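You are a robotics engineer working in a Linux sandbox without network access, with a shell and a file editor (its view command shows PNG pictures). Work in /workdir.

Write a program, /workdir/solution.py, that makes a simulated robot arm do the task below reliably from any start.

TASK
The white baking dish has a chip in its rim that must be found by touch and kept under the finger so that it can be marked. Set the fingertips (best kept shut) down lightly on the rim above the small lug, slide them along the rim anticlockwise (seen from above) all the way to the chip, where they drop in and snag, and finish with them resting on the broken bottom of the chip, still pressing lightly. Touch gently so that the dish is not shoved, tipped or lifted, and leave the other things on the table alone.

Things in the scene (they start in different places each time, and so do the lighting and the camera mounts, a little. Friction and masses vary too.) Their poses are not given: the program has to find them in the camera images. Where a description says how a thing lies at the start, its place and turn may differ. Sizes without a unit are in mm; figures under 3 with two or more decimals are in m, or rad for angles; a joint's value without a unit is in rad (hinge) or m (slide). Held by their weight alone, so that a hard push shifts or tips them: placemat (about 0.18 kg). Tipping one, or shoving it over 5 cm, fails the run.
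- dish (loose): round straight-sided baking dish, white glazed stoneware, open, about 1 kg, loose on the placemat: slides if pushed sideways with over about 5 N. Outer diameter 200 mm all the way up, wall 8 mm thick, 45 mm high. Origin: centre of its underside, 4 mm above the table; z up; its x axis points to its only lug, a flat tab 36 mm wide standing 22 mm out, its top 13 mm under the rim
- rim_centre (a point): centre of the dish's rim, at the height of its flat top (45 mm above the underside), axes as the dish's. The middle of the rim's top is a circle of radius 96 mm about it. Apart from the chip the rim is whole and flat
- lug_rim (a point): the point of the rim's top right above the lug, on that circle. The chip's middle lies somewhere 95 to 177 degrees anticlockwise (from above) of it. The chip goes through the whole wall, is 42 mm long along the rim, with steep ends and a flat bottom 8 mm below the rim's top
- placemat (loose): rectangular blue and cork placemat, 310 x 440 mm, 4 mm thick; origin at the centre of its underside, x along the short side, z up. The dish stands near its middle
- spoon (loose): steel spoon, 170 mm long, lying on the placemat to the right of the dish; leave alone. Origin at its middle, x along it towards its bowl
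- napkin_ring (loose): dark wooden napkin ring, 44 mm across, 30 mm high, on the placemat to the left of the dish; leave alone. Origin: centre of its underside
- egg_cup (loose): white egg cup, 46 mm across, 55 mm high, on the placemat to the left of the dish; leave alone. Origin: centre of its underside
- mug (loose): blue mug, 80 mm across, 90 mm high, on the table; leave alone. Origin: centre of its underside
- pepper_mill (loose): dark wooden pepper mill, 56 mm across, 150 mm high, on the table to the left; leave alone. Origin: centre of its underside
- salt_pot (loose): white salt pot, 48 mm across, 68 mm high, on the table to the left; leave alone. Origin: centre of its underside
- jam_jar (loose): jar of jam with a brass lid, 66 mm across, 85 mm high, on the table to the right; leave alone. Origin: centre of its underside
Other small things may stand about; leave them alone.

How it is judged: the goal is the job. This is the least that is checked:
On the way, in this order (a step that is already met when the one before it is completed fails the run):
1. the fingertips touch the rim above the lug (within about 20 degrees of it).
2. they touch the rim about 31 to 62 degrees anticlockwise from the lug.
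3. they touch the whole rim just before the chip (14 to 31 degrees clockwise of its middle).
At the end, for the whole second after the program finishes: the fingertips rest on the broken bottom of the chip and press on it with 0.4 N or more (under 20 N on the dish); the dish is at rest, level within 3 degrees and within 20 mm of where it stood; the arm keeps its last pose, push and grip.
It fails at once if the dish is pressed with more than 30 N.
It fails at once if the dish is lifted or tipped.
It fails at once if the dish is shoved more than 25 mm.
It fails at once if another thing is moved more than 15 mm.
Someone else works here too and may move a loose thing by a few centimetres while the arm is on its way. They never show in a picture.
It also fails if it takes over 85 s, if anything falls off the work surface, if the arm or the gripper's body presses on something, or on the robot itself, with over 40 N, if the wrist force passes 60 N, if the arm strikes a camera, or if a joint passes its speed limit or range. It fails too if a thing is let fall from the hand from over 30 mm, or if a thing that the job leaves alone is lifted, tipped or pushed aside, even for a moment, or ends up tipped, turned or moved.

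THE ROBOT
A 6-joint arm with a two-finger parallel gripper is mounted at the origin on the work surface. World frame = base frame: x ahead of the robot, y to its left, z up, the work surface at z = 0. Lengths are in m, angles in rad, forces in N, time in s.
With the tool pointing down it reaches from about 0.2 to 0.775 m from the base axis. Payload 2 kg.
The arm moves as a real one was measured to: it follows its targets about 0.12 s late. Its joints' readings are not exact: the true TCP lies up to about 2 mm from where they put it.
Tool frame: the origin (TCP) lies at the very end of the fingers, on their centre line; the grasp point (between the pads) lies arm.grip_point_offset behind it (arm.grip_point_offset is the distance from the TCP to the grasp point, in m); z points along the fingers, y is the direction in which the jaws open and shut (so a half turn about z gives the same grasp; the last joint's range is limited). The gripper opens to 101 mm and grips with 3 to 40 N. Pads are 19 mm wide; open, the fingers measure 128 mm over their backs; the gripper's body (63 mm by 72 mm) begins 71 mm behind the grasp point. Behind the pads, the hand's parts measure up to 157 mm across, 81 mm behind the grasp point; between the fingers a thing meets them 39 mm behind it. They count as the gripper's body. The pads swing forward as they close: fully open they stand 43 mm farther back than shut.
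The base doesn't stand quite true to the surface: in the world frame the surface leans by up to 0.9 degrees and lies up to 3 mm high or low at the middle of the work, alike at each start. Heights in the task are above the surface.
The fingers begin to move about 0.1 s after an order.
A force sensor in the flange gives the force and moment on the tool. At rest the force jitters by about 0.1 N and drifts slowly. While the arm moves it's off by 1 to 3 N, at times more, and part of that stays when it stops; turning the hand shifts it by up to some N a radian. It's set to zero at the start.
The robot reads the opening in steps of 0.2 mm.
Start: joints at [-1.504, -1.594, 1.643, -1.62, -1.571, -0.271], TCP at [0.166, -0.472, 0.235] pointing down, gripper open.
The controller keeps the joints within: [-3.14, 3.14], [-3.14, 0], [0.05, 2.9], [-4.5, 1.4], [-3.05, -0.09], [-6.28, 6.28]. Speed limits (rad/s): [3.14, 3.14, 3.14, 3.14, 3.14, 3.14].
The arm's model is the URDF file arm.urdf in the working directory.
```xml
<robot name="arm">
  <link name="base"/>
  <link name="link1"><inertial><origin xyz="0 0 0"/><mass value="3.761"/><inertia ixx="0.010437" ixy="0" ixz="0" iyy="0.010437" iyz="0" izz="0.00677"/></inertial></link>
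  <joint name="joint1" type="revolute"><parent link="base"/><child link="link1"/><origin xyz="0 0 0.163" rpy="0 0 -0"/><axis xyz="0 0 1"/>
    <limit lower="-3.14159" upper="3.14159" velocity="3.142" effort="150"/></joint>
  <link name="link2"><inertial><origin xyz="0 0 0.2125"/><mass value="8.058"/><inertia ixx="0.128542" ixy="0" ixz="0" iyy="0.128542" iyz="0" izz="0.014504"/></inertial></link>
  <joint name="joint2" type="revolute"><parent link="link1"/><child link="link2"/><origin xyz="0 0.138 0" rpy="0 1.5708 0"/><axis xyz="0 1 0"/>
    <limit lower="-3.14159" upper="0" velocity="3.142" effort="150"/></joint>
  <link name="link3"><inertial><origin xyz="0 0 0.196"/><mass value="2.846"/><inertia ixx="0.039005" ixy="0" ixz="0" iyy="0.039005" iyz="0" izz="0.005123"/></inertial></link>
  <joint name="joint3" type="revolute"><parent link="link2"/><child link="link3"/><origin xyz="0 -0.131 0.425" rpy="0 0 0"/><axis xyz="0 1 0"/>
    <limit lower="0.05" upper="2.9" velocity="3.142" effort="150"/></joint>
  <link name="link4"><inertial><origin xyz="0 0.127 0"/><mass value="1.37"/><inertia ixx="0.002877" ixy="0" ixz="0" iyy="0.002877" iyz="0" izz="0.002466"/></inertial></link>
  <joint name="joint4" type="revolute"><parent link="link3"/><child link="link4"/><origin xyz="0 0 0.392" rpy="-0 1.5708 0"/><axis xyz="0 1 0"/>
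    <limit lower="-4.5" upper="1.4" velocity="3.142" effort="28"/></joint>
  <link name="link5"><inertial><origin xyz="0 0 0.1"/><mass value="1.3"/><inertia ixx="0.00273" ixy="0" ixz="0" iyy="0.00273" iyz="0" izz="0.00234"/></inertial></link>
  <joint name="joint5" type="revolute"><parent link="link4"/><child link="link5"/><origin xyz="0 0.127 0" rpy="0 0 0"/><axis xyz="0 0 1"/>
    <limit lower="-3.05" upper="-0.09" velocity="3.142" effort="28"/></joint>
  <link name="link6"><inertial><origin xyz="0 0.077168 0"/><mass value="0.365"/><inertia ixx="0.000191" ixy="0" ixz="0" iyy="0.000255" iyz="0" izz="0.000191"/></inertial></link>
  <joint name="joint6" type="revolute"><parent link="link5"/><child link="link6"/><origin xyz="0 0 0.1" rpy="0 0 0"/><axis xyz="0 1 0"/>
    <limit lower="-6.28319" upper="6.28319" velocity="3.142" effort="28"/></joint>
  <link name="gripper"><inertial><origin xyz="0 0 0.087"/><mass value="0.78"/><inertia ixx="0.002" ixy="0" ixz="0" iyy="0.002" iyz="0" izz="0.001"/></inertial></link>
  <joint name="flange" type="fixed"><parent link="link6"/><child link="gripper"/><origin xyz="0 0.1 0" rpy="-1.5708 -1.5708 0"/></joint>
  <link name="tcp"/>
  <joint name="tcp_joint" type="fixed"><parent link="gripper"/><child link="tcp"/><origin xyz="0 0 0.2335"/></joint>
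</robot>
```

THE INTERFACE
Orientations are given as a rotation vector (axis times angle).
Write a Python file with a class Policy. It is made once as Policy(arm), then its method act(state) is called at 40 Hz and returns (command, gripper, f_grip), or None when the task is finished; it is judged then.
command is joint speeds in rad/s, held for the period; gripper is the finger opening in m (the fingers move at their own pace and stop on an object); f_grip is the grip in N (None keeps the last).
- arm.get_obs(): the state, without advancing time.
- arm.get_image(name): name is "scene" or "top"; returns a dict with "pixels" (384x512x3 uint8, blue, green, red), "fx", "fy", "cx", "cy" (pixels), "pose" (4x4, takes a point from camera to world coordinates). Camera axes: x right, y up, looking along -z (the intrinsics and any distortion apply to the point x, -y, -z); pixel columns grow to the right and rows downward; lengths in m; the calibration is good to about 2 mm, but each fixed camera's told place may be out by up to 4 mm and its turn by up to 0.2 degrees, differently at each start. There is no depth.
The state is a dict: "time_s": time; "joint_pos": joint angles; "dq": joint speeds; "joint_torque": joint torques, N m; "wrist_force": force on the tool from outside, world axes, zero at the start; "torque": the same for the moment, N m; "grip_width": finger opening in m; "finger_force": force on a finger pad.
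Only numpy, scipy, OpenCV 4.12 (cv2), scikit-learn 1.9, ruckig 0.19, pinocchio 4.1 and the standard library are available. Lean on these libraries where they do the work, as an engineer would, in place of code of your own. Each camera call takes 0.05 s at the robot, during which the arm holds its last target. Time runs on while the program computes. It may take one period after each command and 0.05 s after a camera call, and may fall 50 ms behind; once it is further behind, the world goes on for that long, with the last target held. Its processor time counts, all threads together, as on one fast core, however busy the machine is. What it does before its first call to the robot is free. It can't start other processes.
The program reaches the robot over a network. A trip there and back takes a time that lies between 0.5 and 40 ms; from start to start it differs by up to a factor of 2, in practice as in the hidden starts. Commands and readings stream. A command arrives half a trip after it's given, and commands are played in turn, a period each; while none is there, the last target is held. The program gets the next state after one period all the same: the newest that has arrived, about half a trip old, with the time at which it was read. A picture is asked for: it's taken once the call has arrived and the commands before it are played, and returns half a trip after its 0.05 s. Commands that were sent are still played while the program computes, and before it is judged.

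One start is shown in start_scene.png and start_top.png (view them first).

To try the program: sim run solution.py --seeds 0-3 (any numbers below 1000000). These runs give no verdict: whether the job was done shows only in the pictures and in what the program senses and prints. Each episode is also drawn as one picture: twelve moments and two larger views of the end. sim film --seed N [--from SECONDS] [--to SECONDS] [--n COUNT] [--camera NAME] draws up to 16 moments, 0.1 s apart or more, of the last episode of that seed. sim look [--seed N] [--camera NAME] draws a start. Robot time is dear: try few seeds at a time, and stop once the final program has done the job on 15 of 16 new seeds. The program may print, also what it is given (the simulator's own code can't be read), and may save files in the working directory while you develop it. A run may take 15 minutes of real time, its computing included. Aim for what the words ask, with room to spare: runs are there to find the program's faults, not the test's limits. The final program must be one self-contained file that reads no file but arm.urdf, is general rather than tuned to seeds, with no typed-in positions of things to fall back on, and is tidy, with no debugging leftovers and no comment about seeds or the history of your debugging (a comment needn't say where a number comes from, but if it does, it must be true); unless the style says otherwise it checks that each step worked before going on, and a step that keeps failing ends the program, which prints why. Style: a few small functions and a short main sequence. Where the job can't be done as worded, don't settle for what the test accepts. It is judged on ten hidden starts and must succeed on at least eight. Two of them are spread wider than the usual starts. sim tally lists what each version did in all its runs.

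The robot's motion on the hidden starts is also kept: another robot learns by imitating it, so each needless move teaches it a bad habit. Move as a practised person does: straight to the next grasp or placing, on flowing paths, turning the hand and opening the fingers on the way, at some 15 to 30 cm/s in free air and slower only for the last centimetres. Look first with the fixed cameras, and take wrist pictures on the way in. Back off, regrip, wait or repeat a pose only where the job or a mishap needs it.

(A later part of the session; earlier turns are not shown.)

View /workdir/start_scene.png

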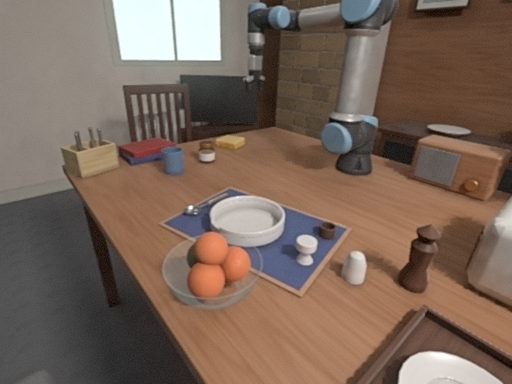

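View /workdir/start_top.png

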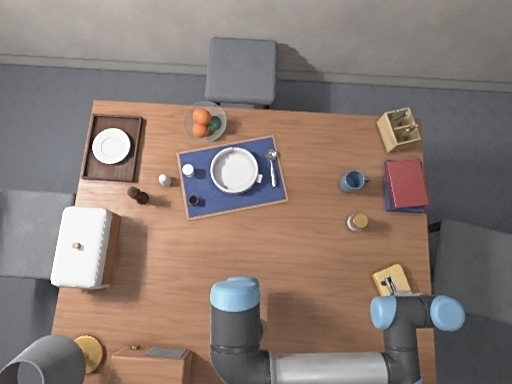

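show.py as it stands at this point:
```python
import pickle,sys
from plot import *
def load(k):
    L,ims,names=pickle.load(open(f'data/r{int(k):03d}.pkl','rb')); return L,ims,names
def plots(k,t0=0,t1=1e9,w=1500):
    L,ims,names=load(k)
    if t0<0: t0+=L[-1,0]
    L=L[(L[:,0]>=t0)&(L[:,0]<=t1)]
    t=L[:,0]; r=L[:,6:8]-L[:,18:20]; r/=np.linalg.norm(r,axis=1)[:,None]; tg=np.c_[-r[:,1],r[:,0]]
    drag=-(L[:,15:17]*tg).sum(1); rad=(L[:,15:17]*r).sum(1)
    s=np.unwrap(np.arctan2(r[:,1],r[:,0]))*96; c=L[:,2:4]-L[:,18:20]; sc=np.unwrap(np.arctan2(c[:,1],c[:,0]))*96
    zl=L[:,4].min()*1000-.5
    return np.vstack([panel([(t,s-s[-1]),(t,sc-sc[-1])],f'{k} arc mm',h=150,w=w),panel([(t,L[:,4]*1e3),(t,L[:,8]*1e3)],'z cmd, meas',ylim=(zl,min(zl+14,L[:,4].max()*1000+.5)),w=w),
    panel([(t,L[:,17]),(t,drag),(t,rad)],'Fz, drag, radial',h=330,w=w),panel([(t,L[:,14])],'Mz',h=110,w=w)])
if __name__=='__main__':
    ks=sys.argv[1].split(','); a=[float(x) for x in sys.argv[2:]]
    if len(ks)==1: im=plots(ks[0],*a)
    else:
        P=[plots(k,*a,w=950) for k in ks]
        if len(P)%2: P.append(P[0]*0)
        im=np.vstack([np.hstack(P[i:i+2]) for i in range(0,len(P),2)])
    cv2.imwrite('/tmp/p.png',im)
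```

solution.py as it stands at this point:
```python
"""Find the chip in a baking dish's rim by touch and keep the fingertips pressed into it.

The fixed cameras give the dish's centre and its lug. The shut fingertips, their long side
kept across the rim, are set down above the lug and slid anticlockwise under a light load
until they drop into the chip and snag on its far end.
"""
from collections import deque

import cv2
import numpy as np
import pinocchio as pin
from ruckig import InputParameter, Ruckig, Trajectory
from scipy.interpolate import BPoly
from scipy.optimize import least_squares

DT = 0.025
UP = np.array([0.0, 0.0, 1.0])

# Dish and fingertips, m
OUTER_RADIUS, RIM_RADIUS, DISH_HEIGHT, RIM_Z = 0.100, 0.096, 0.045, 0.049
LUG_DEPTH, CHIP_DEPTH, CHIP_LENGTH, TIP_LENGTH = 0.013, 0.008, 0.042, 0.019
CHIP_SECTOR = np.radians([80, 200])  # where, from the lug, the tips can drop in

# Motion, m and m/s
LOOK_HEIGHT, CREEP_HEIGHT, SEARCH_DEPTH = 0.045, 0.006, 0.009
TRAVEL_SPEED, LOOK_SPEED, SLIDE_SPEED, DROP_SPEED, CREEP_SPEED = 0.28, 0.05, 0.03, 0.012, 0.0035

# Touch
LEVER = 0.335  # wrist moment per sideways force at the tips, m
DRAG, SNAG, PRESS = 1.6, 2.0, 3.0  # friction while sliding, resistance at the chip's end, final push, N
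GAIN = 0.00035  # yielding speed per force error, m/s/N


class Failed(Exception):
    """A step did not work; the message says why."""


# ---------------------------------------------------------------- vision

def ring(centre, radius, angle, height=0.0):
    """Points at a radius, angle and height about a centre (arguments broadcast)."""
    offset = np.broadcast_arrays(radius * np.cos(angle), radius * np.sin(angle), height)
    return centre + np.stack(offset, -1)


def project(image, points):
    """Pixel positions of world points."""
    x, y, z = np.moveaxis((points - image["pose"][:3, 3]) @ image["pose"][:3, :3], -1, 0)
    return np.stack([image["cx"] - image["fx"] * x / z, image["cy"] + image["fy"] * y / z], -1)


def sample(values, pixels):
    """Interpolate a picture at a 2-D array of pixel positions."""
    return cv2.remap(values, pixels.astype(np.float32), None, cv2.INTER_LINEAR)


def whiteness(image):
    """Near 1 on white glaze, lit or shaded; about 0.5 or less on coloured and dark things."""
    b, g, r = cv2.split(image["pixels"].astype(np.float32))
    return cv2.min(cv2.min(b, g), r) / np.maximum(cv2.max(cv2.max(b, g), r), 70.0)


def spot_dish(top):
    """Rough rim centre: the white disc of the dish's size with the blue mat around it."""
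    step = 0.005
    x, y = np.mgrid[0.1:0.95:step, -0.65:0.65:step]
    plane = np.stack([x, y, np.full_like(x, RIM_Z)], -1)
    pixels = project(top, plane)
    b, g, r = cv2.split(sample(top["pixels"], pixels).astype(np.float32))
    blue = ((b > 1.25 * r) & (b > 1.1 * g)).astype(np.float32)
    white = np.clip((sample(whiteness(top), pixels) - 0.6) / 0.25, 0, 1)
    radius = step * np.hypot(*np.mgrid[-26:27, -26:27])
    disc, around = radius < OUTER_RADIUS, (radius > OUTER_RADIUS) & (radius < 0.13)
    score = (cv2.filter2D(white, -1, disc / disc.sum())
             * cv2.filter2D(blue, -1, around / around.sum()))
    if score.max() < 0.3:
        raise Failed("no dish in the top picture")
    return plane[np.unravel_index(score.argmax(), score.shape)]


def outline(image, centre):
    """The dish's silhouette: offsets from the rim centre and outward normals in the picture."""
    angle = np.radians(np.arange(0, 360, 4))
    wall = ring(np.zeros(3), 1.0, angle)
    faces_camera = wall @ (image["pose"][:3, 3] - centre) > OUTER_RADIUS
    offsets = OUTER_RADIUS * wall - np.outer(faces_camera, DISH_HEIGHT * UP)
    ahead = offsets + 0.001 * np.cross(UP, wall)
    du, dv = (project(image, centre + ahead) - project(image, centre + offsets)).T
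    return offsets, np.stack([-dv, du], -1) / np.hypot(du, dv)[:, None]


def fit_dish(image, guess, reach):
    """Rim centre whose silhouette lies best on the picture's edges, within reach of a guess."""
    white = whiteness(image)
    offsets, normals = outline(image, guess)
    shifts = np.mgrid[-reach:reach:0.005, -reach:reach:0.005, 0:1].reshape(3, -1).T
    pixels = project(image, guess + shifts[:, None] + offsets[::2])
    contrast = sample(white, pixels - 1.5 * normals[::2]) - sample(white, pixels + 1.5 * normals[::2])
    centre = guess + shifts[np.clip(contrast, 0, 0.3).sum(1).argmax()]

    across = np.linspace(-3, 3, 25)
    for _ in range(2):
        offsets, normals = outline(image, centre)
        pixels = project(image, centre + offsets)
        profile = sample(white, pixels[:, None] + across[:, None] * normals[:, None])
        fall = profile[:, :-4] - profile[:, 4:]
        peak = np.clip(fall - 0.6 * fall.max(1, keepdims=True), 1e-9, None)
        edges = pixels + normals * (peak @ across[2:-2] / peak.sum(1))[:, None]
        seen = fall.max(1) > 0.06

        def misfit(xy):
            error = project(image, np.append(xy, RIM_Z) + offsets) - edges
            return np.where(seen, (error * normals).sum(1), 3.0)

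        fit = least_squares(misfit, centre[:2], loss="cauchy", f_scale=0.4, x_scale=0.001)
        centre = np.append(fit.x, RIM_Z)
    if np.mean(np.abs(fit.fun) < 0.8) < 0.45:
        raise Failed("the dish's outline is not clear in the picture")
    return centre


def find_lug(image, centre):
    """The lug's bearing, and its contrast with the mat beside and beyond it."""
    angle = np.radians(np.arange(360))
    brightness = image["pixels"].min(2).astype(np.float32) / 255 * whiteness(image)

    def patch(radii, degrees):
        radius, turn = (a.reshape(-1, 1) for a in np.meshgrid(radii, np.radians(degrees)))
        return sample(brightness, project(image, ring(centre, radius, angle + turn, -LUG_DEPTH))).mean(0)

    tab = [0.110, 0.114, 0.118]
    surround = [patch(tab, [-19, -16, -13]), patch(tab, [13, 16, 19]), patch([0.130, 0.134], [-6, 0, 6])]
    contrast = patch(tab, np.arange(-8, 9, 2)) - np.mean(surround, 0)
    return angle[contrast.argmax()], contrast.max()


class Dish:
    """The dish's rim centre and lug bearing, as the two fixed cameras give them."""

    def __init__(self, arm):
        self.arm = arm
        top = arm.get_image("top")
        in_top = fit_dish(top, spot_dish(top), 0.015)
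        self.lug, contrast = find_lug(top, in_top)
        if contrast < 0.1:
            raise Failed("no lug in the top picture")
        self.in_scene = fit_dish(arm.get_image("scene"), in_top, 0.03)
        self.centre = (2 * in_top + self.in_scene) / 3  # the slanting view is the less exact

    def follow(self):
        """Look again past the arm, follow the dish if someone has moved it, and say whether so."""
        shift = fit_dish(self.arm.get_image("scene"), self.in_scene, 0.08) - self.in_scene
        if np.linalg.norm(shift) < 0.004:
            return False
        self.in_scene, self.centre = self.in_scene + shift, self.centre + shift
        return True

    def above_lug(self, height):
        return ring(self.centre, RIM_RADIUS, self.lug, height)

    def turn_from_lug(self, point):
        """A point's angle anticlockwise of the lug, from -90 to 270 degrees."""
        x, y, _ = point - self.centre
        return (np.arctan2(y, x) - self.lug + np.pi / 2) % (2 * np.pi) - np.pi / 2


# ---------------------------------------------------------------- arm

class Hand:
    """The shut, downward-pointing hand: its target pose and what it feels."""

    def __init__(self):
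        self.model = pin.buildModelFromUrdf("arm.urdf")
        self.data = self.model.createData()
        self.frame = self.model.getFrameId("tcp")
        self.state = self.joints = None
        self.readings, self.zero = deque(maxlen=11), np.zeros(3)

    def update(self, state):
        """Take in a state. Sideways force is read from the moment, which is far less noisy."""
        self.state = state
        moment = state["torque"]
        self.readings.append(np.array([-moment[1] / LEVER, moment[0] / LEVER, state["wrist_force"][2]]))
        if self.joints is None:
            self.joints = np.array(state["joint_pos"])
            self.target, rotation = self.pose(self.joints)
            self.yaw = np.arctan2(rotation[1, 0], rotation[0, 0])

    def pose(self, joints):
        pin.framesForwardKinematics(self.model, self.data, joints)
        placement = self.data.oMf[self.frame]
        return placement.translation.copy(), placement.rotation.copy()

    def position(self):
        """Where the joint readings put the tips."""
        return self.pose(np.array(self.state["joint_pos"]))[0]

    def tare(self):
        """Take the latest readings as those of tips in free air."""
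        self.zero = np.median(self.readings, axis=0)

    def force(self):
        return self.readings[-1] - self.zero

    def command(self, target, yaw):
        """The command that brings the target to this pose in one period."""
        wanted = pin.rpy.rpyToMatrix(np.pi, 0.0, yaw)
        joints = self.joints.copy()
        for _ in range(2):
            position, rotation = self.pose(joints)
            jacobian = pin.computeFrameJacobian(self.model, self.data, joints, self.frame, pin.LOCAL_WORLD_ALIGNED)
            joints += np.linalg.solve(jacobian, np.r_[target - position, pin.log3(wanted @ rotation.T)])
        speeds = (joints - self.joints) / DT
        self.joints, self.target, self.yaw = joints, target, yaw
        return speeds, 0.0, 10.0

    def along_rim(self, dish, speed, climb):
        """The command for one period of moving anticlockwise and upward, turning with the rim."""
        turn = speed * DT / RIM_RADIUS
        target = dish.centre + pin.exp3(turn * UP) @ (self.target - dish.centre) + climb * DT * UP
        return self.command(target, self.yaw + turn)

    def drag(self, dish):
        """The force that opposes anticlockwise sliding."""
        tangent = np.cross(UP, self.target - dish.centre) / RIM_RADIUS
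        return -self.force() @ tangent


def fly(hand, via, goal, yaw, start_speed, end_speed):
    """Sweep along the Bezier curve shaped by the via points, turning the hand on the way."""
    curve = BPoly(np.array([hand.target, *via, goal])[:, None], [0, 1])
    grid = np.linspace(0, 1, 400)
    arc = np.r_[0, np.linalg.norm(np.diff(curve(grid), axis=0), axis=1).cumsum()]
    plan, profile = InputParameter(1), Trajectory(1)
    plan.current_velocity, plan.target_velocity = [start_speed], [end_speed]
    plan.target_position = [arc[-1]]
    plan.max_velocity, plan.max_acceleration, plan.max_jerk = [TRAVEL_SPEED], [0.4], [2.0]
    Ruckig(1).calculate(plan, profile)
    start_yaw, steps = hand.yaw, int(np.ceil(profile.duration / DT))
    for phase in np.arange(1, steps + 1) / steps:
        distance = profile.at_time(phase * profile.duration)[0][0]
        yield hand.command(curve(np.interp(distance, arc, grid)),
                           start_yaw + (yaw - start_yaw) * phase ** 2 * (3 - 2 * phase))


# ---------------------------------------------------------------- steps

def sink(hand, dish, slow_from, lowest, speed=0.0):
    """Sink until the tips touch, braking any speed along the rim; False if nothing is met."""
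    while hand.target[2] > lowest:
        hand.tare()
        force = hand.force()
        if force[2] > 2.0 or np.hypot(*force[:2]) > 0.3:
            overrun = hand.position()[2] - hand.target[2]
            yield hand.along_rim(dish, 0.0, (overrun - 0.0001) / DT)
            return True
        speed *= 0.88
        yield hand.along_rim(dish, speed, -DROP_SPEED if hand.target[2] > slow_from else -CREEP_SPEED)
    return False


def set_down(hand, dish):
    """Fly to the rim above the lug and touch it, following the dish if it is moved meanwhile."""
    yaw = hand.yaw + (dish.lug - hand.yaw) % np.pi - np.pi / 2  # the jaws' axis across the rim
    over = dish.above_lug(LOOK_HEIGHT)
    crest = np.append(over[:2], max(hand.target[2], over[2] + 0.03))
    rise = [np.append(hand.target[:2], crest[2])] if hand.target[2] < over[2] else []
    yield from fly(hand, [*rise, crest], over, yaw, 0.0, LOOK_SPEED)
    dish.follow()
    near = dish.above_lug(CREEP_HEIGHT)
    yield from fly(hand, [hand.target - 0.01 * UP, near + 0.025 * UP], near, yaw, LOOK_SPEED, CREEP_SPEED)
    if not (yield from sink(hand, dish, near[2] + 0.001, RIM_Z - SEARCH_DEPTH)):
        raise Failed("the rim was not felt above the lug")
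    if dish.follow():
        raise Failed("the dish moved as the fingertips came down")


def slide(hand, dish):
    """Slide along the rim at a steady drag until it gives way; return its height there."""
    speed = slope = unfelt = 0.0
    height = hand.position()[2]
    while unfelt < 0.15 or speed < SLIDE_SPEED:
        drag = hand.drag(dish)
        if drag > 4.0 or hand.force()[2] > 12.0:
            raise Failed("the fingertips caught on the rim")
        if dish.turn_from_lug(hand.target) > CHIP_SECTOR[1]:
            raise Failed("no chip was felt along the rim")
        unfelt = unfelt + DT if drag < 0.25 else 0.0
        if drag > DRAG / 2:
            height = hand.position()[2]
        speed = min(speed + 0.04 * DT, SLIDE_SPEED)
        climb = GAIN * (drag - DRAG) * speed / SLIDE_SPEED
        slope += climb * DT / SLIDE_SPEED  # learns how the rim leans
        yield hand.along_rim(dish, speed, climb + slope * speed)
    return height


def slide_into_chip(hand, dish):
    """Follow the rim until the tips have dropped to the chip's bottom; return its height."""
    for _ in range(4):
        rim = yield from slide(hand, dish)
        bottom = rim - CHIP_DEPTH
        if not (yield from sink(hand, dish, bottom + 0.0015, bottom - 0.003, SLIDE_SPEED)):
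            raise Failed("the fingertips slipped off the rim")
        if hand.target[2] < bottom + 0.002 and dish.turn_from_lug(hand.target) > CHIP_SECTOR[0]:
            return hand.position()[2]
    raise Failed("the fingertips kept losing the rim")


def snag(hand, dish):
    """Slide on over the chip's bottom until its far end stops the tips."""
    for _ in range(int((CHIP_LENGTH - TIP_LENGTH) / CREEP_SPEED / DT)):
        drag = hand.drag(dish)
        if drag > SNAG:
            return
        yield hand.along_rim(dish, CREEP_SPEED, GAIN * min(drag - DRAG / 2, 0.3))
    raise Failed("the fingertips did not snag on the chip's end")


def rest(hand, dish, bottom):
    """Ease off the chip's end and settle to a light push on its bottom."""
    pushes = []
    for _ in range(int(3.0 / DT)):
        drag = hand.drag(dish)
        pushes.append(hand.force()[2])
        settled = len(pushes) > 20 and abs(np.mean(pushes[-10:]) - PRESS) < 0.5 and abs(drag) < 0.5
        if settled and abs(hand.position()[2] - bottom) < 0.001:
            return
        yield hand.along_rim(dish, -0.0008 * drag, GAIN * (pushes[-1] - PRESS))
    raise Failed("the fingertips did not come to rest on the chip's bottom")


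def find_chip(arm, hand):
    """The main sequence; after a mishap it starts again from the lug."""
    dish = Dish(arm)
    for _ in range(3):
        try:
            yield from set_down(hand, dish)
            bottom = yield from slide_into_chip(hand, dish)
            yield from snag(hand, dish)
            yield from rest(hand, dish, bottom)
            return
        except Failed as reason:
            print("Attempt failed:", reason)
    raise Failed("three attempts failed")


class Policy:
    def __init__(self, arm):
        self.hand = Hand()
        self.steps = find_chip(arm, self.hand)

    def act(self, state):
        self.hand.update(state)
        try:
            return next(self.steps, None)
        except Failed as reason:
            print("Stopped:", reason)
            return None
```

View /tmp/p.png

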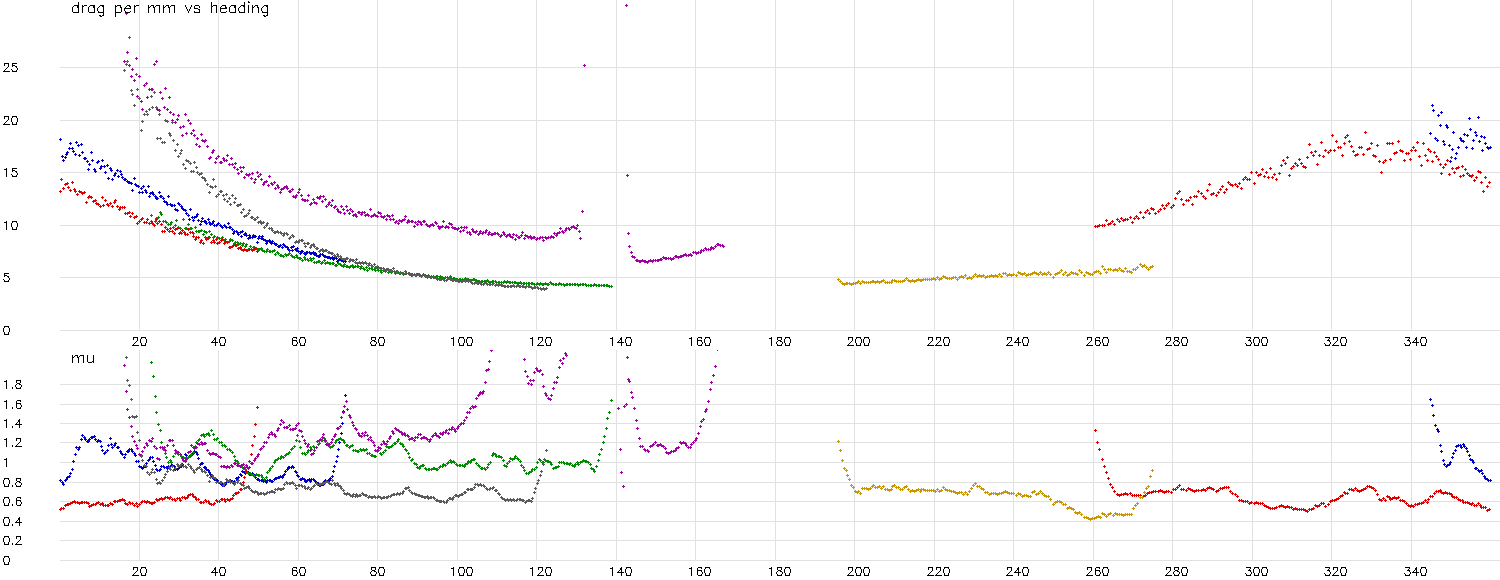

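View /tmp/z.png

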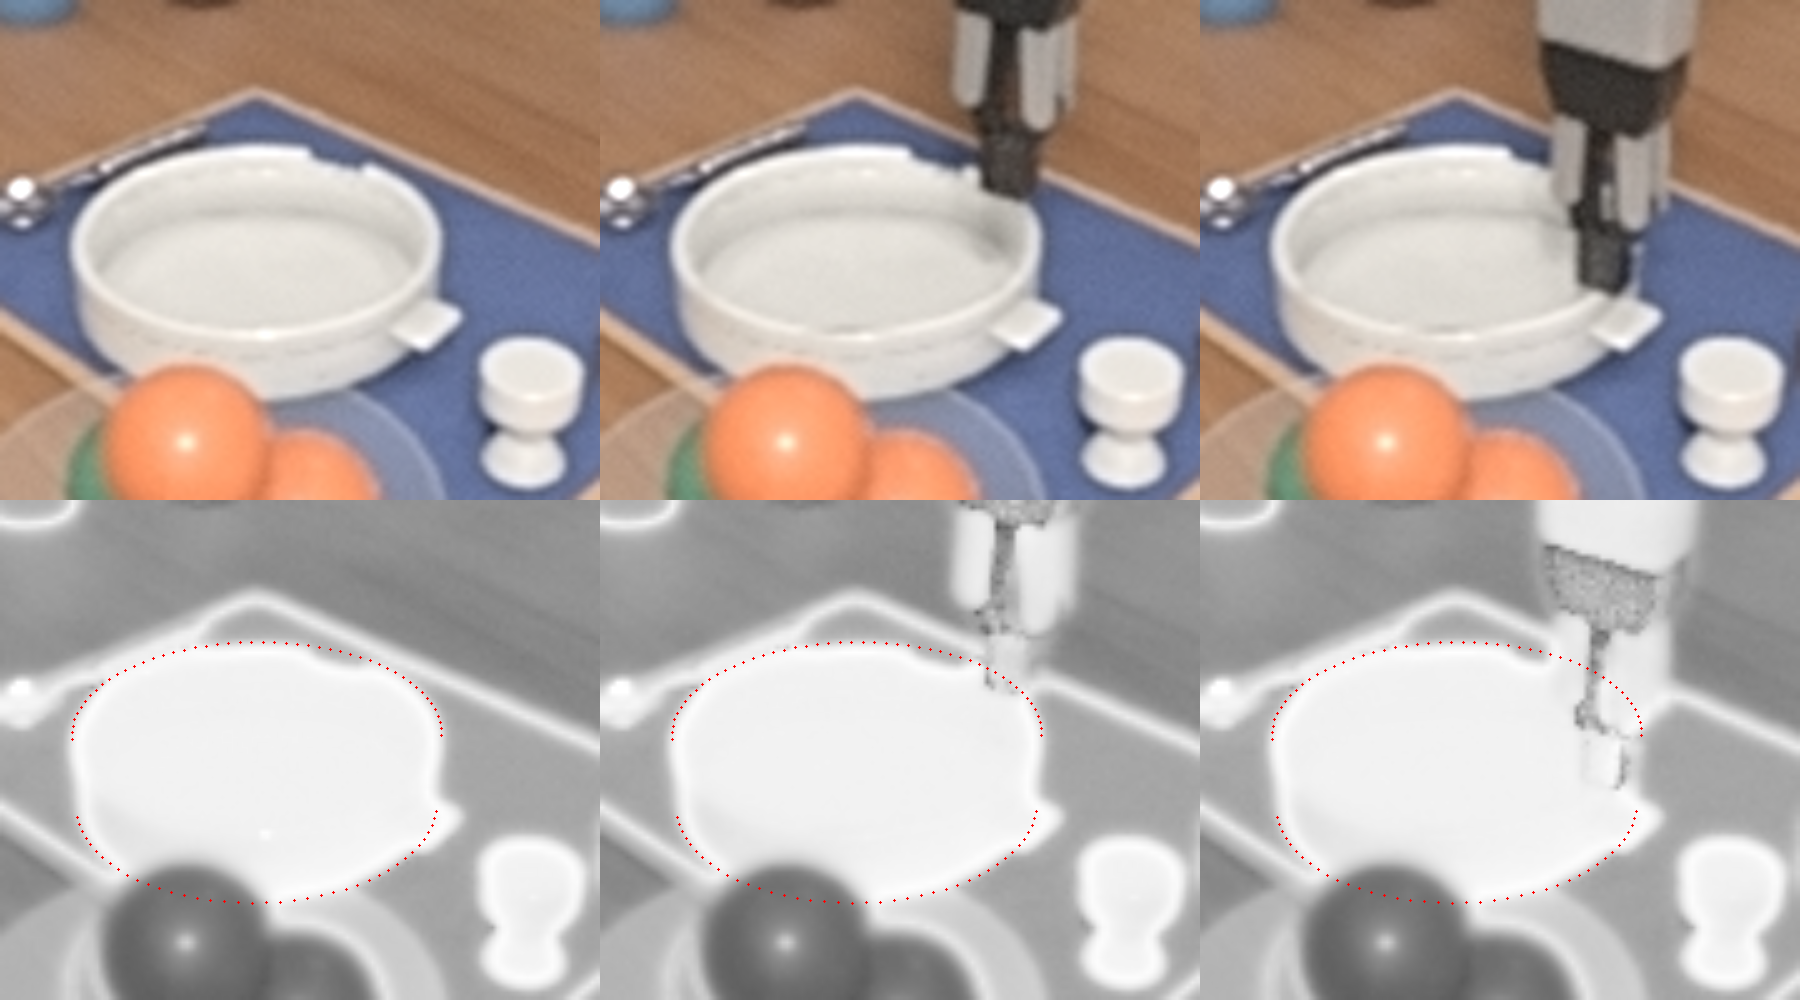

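```bash
cd /workdir; cat > tv2.py <<'E'
import pickle,glob,sys
import solution as S
from solution import *
src=open('solution.py').read()
a=src.index('def fit_dish'); b=src.index('def find_lug')
code=src[a:b]; code=code[:code.index('    if np.mean')]+'    return centre,np.mean(np.abs(fit.fun)<0.8)\n'
np.set_printoptions(precision=1,suppress=True,linewidth=200)
def lum(i):
    m=i['pixels'].min(2).astype(np.float32); return m/255
for name,f in (('sat',S.whiteness),('min',lum),('mix',lambda i:(lum(i)+S.whiteness(i))/2)):
    g=dict(vars(S)); g['whiteness']=f; exec(code,g); F=g['fit_dish']
    print(name)
    for fn in sorted(glob.glob('data/r*')):
        L,ims,n=pickle.load(open(fn,'rb')); c,q=F(ims[1][2],L[0,18:21],.03)
        print(fn,((c-L[0,18:21])*1e3)[:2],round(q,2),*[f'{((x-c)*1e3)[:2]} {q:.2f}' for x,q in [F(i[2],c+[.02,-.02,0],.08) for i in ims[2:]]])
    print([round(F(d['scene'],spot_dish(d['top']),.03)[1],2) for d in [pickle.load(open(f,'rb')) for f in sorted(glob.glob('data/g*'))]])
    print('wrong',[round(F(d['scene'],spot_dish(d['top'])+[.07,-.07,0],.03)[1],2) for d in [pickle.load(open(f,'rb')) for f in sorted(glob.glob('data/g*'))]])
E
python3 tv2.py | sed 's/np.float64//g'
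```

```text
sat
data/r000.pkl [-2.6  4.2] 0.93 [-1.  -0.5] 0.79 [-0.2 -0.3] 0.87 [-0.2 -0.9] 0.72
data/r001.pkl [-0.2  3.5] 0.73 [-0.1 -0.1] 0.71 [ 0.1 -0.1] 0.67 [0.1 0.2] 0.78
data/r002.pkl [-0.3 -0. ] 0.59 [ 0.3 -0. ] 0.60 [0.7 0.1] 0.51 [-0.3  0.2] 0.59
data/r003.pkl [1.8 0.5] 0.53 [-0.1 -0. ] 0.47 [-0.4 -0.3] 0.43 [-0.2 -0.1] 0.50 [-0.3 -0.4] 0.43 [-0.3 -0.1] 0.48 [-0.4 -0.3] 0.47 [-0.2 -0.3] 0.58
data/r004.pkl [1.  0.6] 0.61 [-0.1 -0. ] 0.63 [-0.1 -0.1] 0.62 [-0.1  0.1] 0.64 [-0.1 -0.1] 0.63 [-0.2  0.1] 0.49
[(0.53), (0.51), (0.93), (0.73), (0.59), (0.53), (0.61), (0.61), (0.72), (0.84), (0.49), (0.86)]
wrong [(0.23), (0.22), (0.24), (0.28), (0.22), (0.27), (0.19), (0.28), (0.29), (0.28), (0.28), (0.23)]
min
data/r000.pkl [ 1.2 10.5] 0.49 [-6.7 -9.8] 0.47 [-6.5 -9.9] 0.48 [ -6.  -10.1] 0.48
data/r001.pkl [-2.   1.7] 0.68 [-0.2 -0.1] 0.64 [-0.1 -0.2] 0.66 [-0.2 -0.2] 0.63
data/r002.pkl [-1.9 -2.2] 0.8 [0.1 0. ] 0.76 [-0.4 -0.1] 0.64 [ 0.5 -0.4] 0.68
data/r003.pkl [ 0.4 -0.8] 0.49 [-0.2 -0.1] 0.44 [0.7 4.1] 0.47 [-0.2 -0.1] 0.43 [0.7 4.2] 0.47 [-0.2  0. ] 0.43 [0.4 4. ] 0.47 [-0.  -0.3] 0.44
data/r004.pkl [-1.6 -1.3] 0.86 [0.5 0.4] 0.88 [0.  0.1] 0.82 [0.4 0.3] 0.84 [0.1 0.1] 0.82 [-0.1  0.1] 0.74
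[(0.86), (0.46), (0.44), (0.64), (0.79), (0.49), (0.86), (0.73), (0.51), (0.42), (0.74), (0.68)]
wrong [(0.14), (0.19), (0.21), (0.2), (0.13), (0.24), (0.26), (0.21), (0.13), (0.21), (0.23), (0.18)]
mix
data/r000.pkl [-4.2  2.4] 0.58 [-0.3 -0.3] 0.56 [ 0.2 -0.3] 0.57 [ 0.5 -0.8] 0.54
data/r001.pkl [-0.6  2.7] 0.97 [ 0. -0.] 0.94 [ 0.  -0.3] 0.86 [-0.1 -0.2] 0.89
data/r002.pkl [-0.9 -1.5] 0.83 [0.3 0.1] 0.80 [-0.3 -0.1] 0.68 [ 0.5 -0.2] 0.70
data/r003.pkl [2.8 3. ] 0.6 [-0.8 -0.4] 0.52 [-1.8 -0.7] 0.44 [-0.9 -0.5] 0.53 [-1.8 -0.7] 0.46 [-0.9 -0.4] 0.53 [-2.  -1.1] 0.50 [-0.4 -0.3] 0.59
data/r004.pkl [-0.2 -0.4] 0.83 [0.4 0.3] 0.81 [-0.1 -0.1] 0.79 [0.3 0.2] 0.80 [-0.1 -0.1] 0.80 [-0.1  0.1] 0.71
[(0.83), (0.5), (0.58), (0.93), (0.83), (0.6), (0.82), (0.77), (0.59), (0.77), (0.77), (0.81)]
wrong [(0.2), (0.18), (0.24), (0.23), (0.18), (0.22), (0.22), (0.27), (0.26), (0.18), (0.23), (0.18)]
```

```bash
cd /workdir; python3 - <<'E'
s=open('solution.py').read()
def rep(a,b):
    global s
    assert a in s,a
    s=s.replace(a,b)
rep('''    """Rim centre whose silhouette lies best on the picture's edges, within reach of a guess."""''','''    """Rim centre, within reach of a guess, whose silhouette fits the edges best; None if unclear."""''')
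rep('''    if np.mean(np.abs(fit.fun) < 0.8) < 0.45:
        raise Failed("the dish's outline is not clear in the picture")
    return centre
''','''    return centre if np.mean(np.abs(fit.fun) < 0.8) > 0.35 else None
''')
rep('''        self.lug, contrast = find_lug(top, in_top)
''','''        if in_top is None:
            raise Failed("the dish's outline is not clear in the top picture")
        self.lug, contrast = find_lug(top, in_top)
''')
rep('''        self.in_scene = fit_dish(arm.get_image("scene"), in_top, 0.03)
''','''        in_scene = fit_dish(arm.get_image("scene"), in_top, 0.03)
        self.in_scene = in_top if in_scene is None else in_scene
''')
rep('''        shift = fit_dish(self.arm.get_image("scene"), self.in_scene, 0.08) - self.in_scene
        if np.linalg.norm(shift) < 0.004:
            return False
        self.in_scene, self.centre = self.in_scene + shift, self.centre + shift
''','''        in_scene = fit_dish(self.arm.get_image("scene"), self.in_scene, 0.08)
        if in_scene is None or np.linalg.norm(in_scene - self.in_scene) < 0.004:
            return False
        self.centre, self.in_scene = self.centre + in_scene - self.in_scene, in_scene
''')
rep('''        """The command for one period of moving anticlockwise and upward, turning with the rim."""
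''','''        """The command for one period of moving anticlockwise and upward.

        Turning the hand shifts the sensor's zero, so it turns only where the chip can be, and
        at half the rim's rate: that keeps the tips square enough to the rim to drop in.
        """
''')
rep('''        return self.command(target, self.yaw + turn)''','''        turning = dish.turn_from_lug(target) > CHIP_SECTOR[0]
        return self.command(target, self.yaw + turning * turn / 2)''')
rep('''    yaw = hand.yaw + (dish.lug - hand.yaw) % np.pi - np.pi / 2  # the jaws' axis across the rim
''','''    yaw = hand.yaw + (dish.lug + JAWS_BEARING - hand.yaw) % np.pi - np.pi / 2
''')
rep('''CHIP_SECTOR = np.radians([80, 200])  # where, from the lug, the tips can drop in
''','''CHIP_SECTOR = np.radians([80, 195])  # where, from the lug, the tips can drop in
JAWS_BEARING = np.radians(107)  # the jaws' axis, from the lug, as the tips are set down
''')
a=s.index('def slide(hand'); b=s.index('def rest(')
s=s[:a]+'''def slide(hand, dish):
    """Slide along the rim at a steady drag until that suddenly falls; return the rim's height."""
    height = hand.position()[2]
    speed = usual = slack = elapsed = 0.0
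    give = 0.0001  # how far the target is held below the tips
    while slack < 0.2:
        drag = hand.drag(dish)
        if drag > 4.5 or hand.force()[2] > 12.0:
            raise Failed("the fingertips caught on the rim")
        if dish.turn_from_lug(hand.target) > CHIP_SECTOR[1]:
            raise Failed("no chip was felt along the rim")
        elapsed += DT
        if elapsed > 1.0 and drag < max(usual - 0.6, 0.25):
            slack += DT
            speed *= 0.8
        else:
            slack = 0.0
            speed = min(speed + 0.05 * DT, SLIDE_SPEED)
            usual += (min(drag, DRAG) - usual) * DT / 0.4
            height += (hand.position()[2] - height) * DT / 0.2
        give += GAIN * (DRAG - drag) * DT * speed / SLIDE_SPEED
        yield hand.along_rim(dish, speed, (hand.position()[2] - give - hand.target[2]) / DT)
    return height


def slide_into_chip(hand, dish):
    """Follow the rim until the tips have dropped to the chip's bottom; return its height."""
    zero = hand.zero
    for _ in range(4):
        bottom = (yield from slide(hand, dish)) - CHIP_DEPTH
        if not (yield from sink(hand, dish, bottom + 0.0015, bottom - 0.003, DRIFT_SPEED)):
            raise Failed("the fingertips slipped off the rim")
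        if hand.target[2] < bottom + 0.002 and dish.turn_from_lug(hand.target) > CHIP_SECTOR[0]:
            return hand.position()[2]
        hand.zero = zero  # still on the rim, so the tare on the way down was false
    raise Failed("the fingertips kept losing the rim")


def snag(hand, dish):
    """Slide on over the chip's bottom until its far end stops the tips."""
    for step in range(int((CHIP_LENGTH - TIP_LENGTH) / DRIFT_SPEED / DT)):
        drag = hand.drag(dish)
        if drag > SNAG and step * DT > 0.4:
            yield hand.command(np.append(hand.position()[:2], hand.target[2]), hand.yaw)
            return
        yield hand.along_rim(dish, DRIFT_SPEED, GAIN * min(drag - DRAG / 2, 0.3))
    raise Failed("the fingertips did not snag on the chip's end")


'''+s[b:]
rep('''"""Sink until the tips touch, braking any speed along the rim; False if nothing is met."""''','''"""Sink, at a given speed along the rim, until the tips touch; False if nothing is met."""''')
rep("        speed *= 0.88\n","")
rep("TRAVEL_SPEED, LOOK_SPEED, SLIDE_SPEED, DROP_SPEED, CREEP_SPEED = 0.28, 0.05, 0.03, 0.012, 0.0035","TRAVEL_SPEED, LOOK_SPEED, CREEP_SPEED = 0.28, 0.05, 0.0035  # in free air\nSLIDE_SPEED, DROP_SPEED, DRIFT_SPEED = 0.03, 0.012, 0.004  # on the rim, into the chip and along it")
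rep("DRAG, SNAG, PRESS = 1.6, 2.0, 3.0","DRAG, SNAG, PRESS = 1.7, 1.8, 3.0")
rep("0.045, 0.006, 0.009","0.045, 0.004, 0.009")
open('solution.py','w').write(s)
E
sim run dev.py --seeds 5-8; python3 show.py 5,6,7,8 4
```

View /tmp/p.png

```text
seed 5: ran (19.24 s, 0.14 s of it while the program computed)
  peaks (forces smoothed over 0.04 s; joint_speed as a share of its limit): {'wrist_N': 6.11, 'joint_speed': 0.21}
  printed:
    t 0.0 dish ([675.1, 31.3], 105)
    data/r005.pkl [(0.0, 'set_down/fly'), (4.76, 'set_down/sink'), (6.98, 'slide_into_chip/slide'), (12.81, 'slide_into_chip/sink'), (13.83, 'snag'), (16.93, 'rest'), (17.56, '')]
seed 6: ran (20.02 s, 0.14 s of it while the program computed)
  peaks (forces smoothed over 0.04 s; joint_speed as a share of its limit): {'wrist_N': 5.85, 'joint_speed': 0.23}
  printed:
    t 0.0 dish ([468.2, 56.0], 270)
    data/r006.pkl [(0.0, 'set_down/fly'), (3.9, 'set_down/sink'), (5.4, 'slide_into_chip/slide'), (14.22, 'slide_into_chip/sink'), (15.17, 'snag'), (17.87, 'rest'), (18.37, '')]
seed 7: stopped at 14.97 s: the arm or the gripper's body pressed on something with over 40 N (arm upper on radio_c0) (14.97 s, 0.09 s of it while the program computed)
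  peaks (forces smoothed over 0.04 s; joint_speed as a share of its limit): {'wrist_N': 4.36, 'joint_speed': 0.23}
  printed:
    t 0.0 dish ([468.2, 142.0], 351)
seed 8: ran (19.12 s, 0.09 s of it while the program computed)
  peaks (forces smoothed over 0.04 s; joint_speed as a share of its limit): {'wrist_N': 5.2, 'joint_speed': 0.27}
  printed:
    t 0.0 dish ([551.3, 159.4], 80)
    data/r007.pkl [(0.0, 'set_down/fly'), (4.92, 'set_down/sink'), (7.0, 'slide_into_chip/slide'), (13.05, 'slide_into_chip/sink'), (14.03, 'snag'), (16.95, 'rest'), (17.45, '')]
seed 5 drawn, picture: /workdir/pics/film_23_5.png
seed 6 drawn, picture: /workdir/pics/film_23_6.png
seed 7 drawn, picture: /workdir/pics/film_23_7.png
seed 8 drawn, picture: /workdir/pics/film_23_8.png
4 run
Traceback (most recent call last):
  File "/workdir/show.py", line 19, in <module>
    P=[plots(k,*a,w=950) for k in ks]
       ~~~~~^^^^^^^^^^^^
  File "/workdir/show.py", line 6, in plots
    L,ims,names=load(k)
                ~~~~^^^
  File "/workdir/show.py", line 4, in load
    L,ims,names=pickle.load(open(f'data/r{int(k):03d}.pkl','rb')); return L,ims,names
                            ~~~~^^^^^^^^^^^^^^^^^^^^^^^^^^^^^^^^
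FileNotFoundError: [Errno 2] No such file or directory: 'data/r008.pkl'
```

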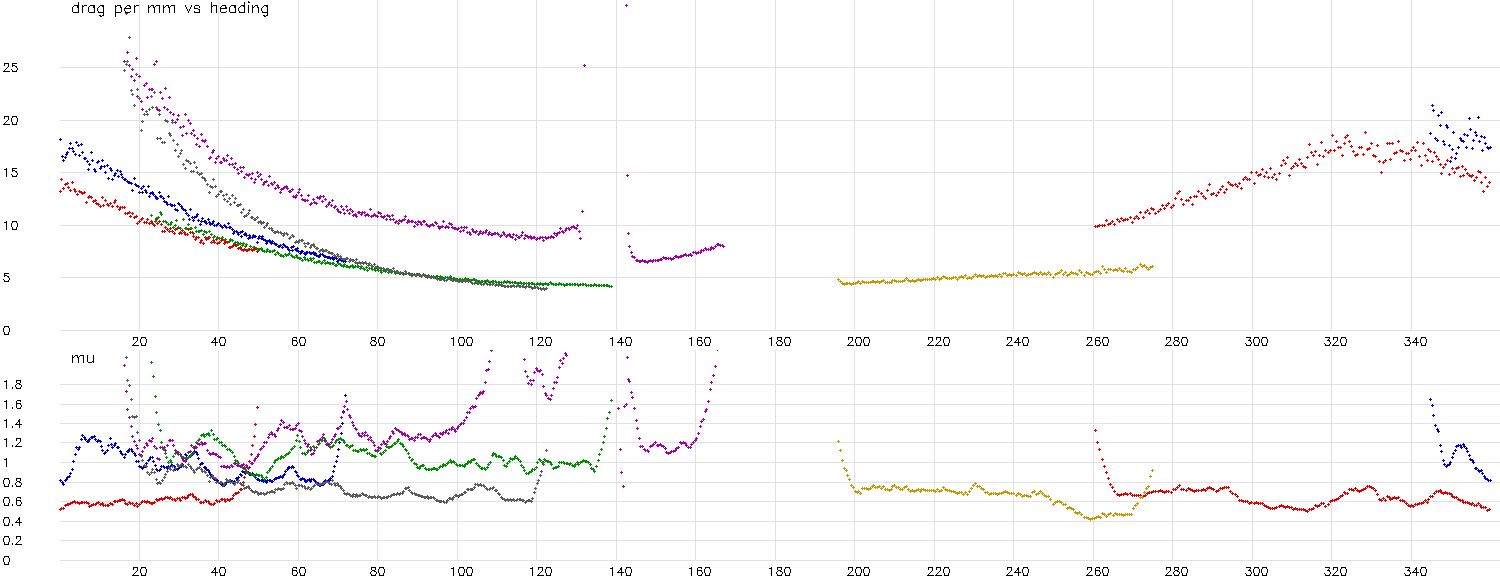

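View /workdir/pics/film_23_7.png

```bash
cd /workdir; python3 show.py 5,6,7 4
```

View /tmp/p.png

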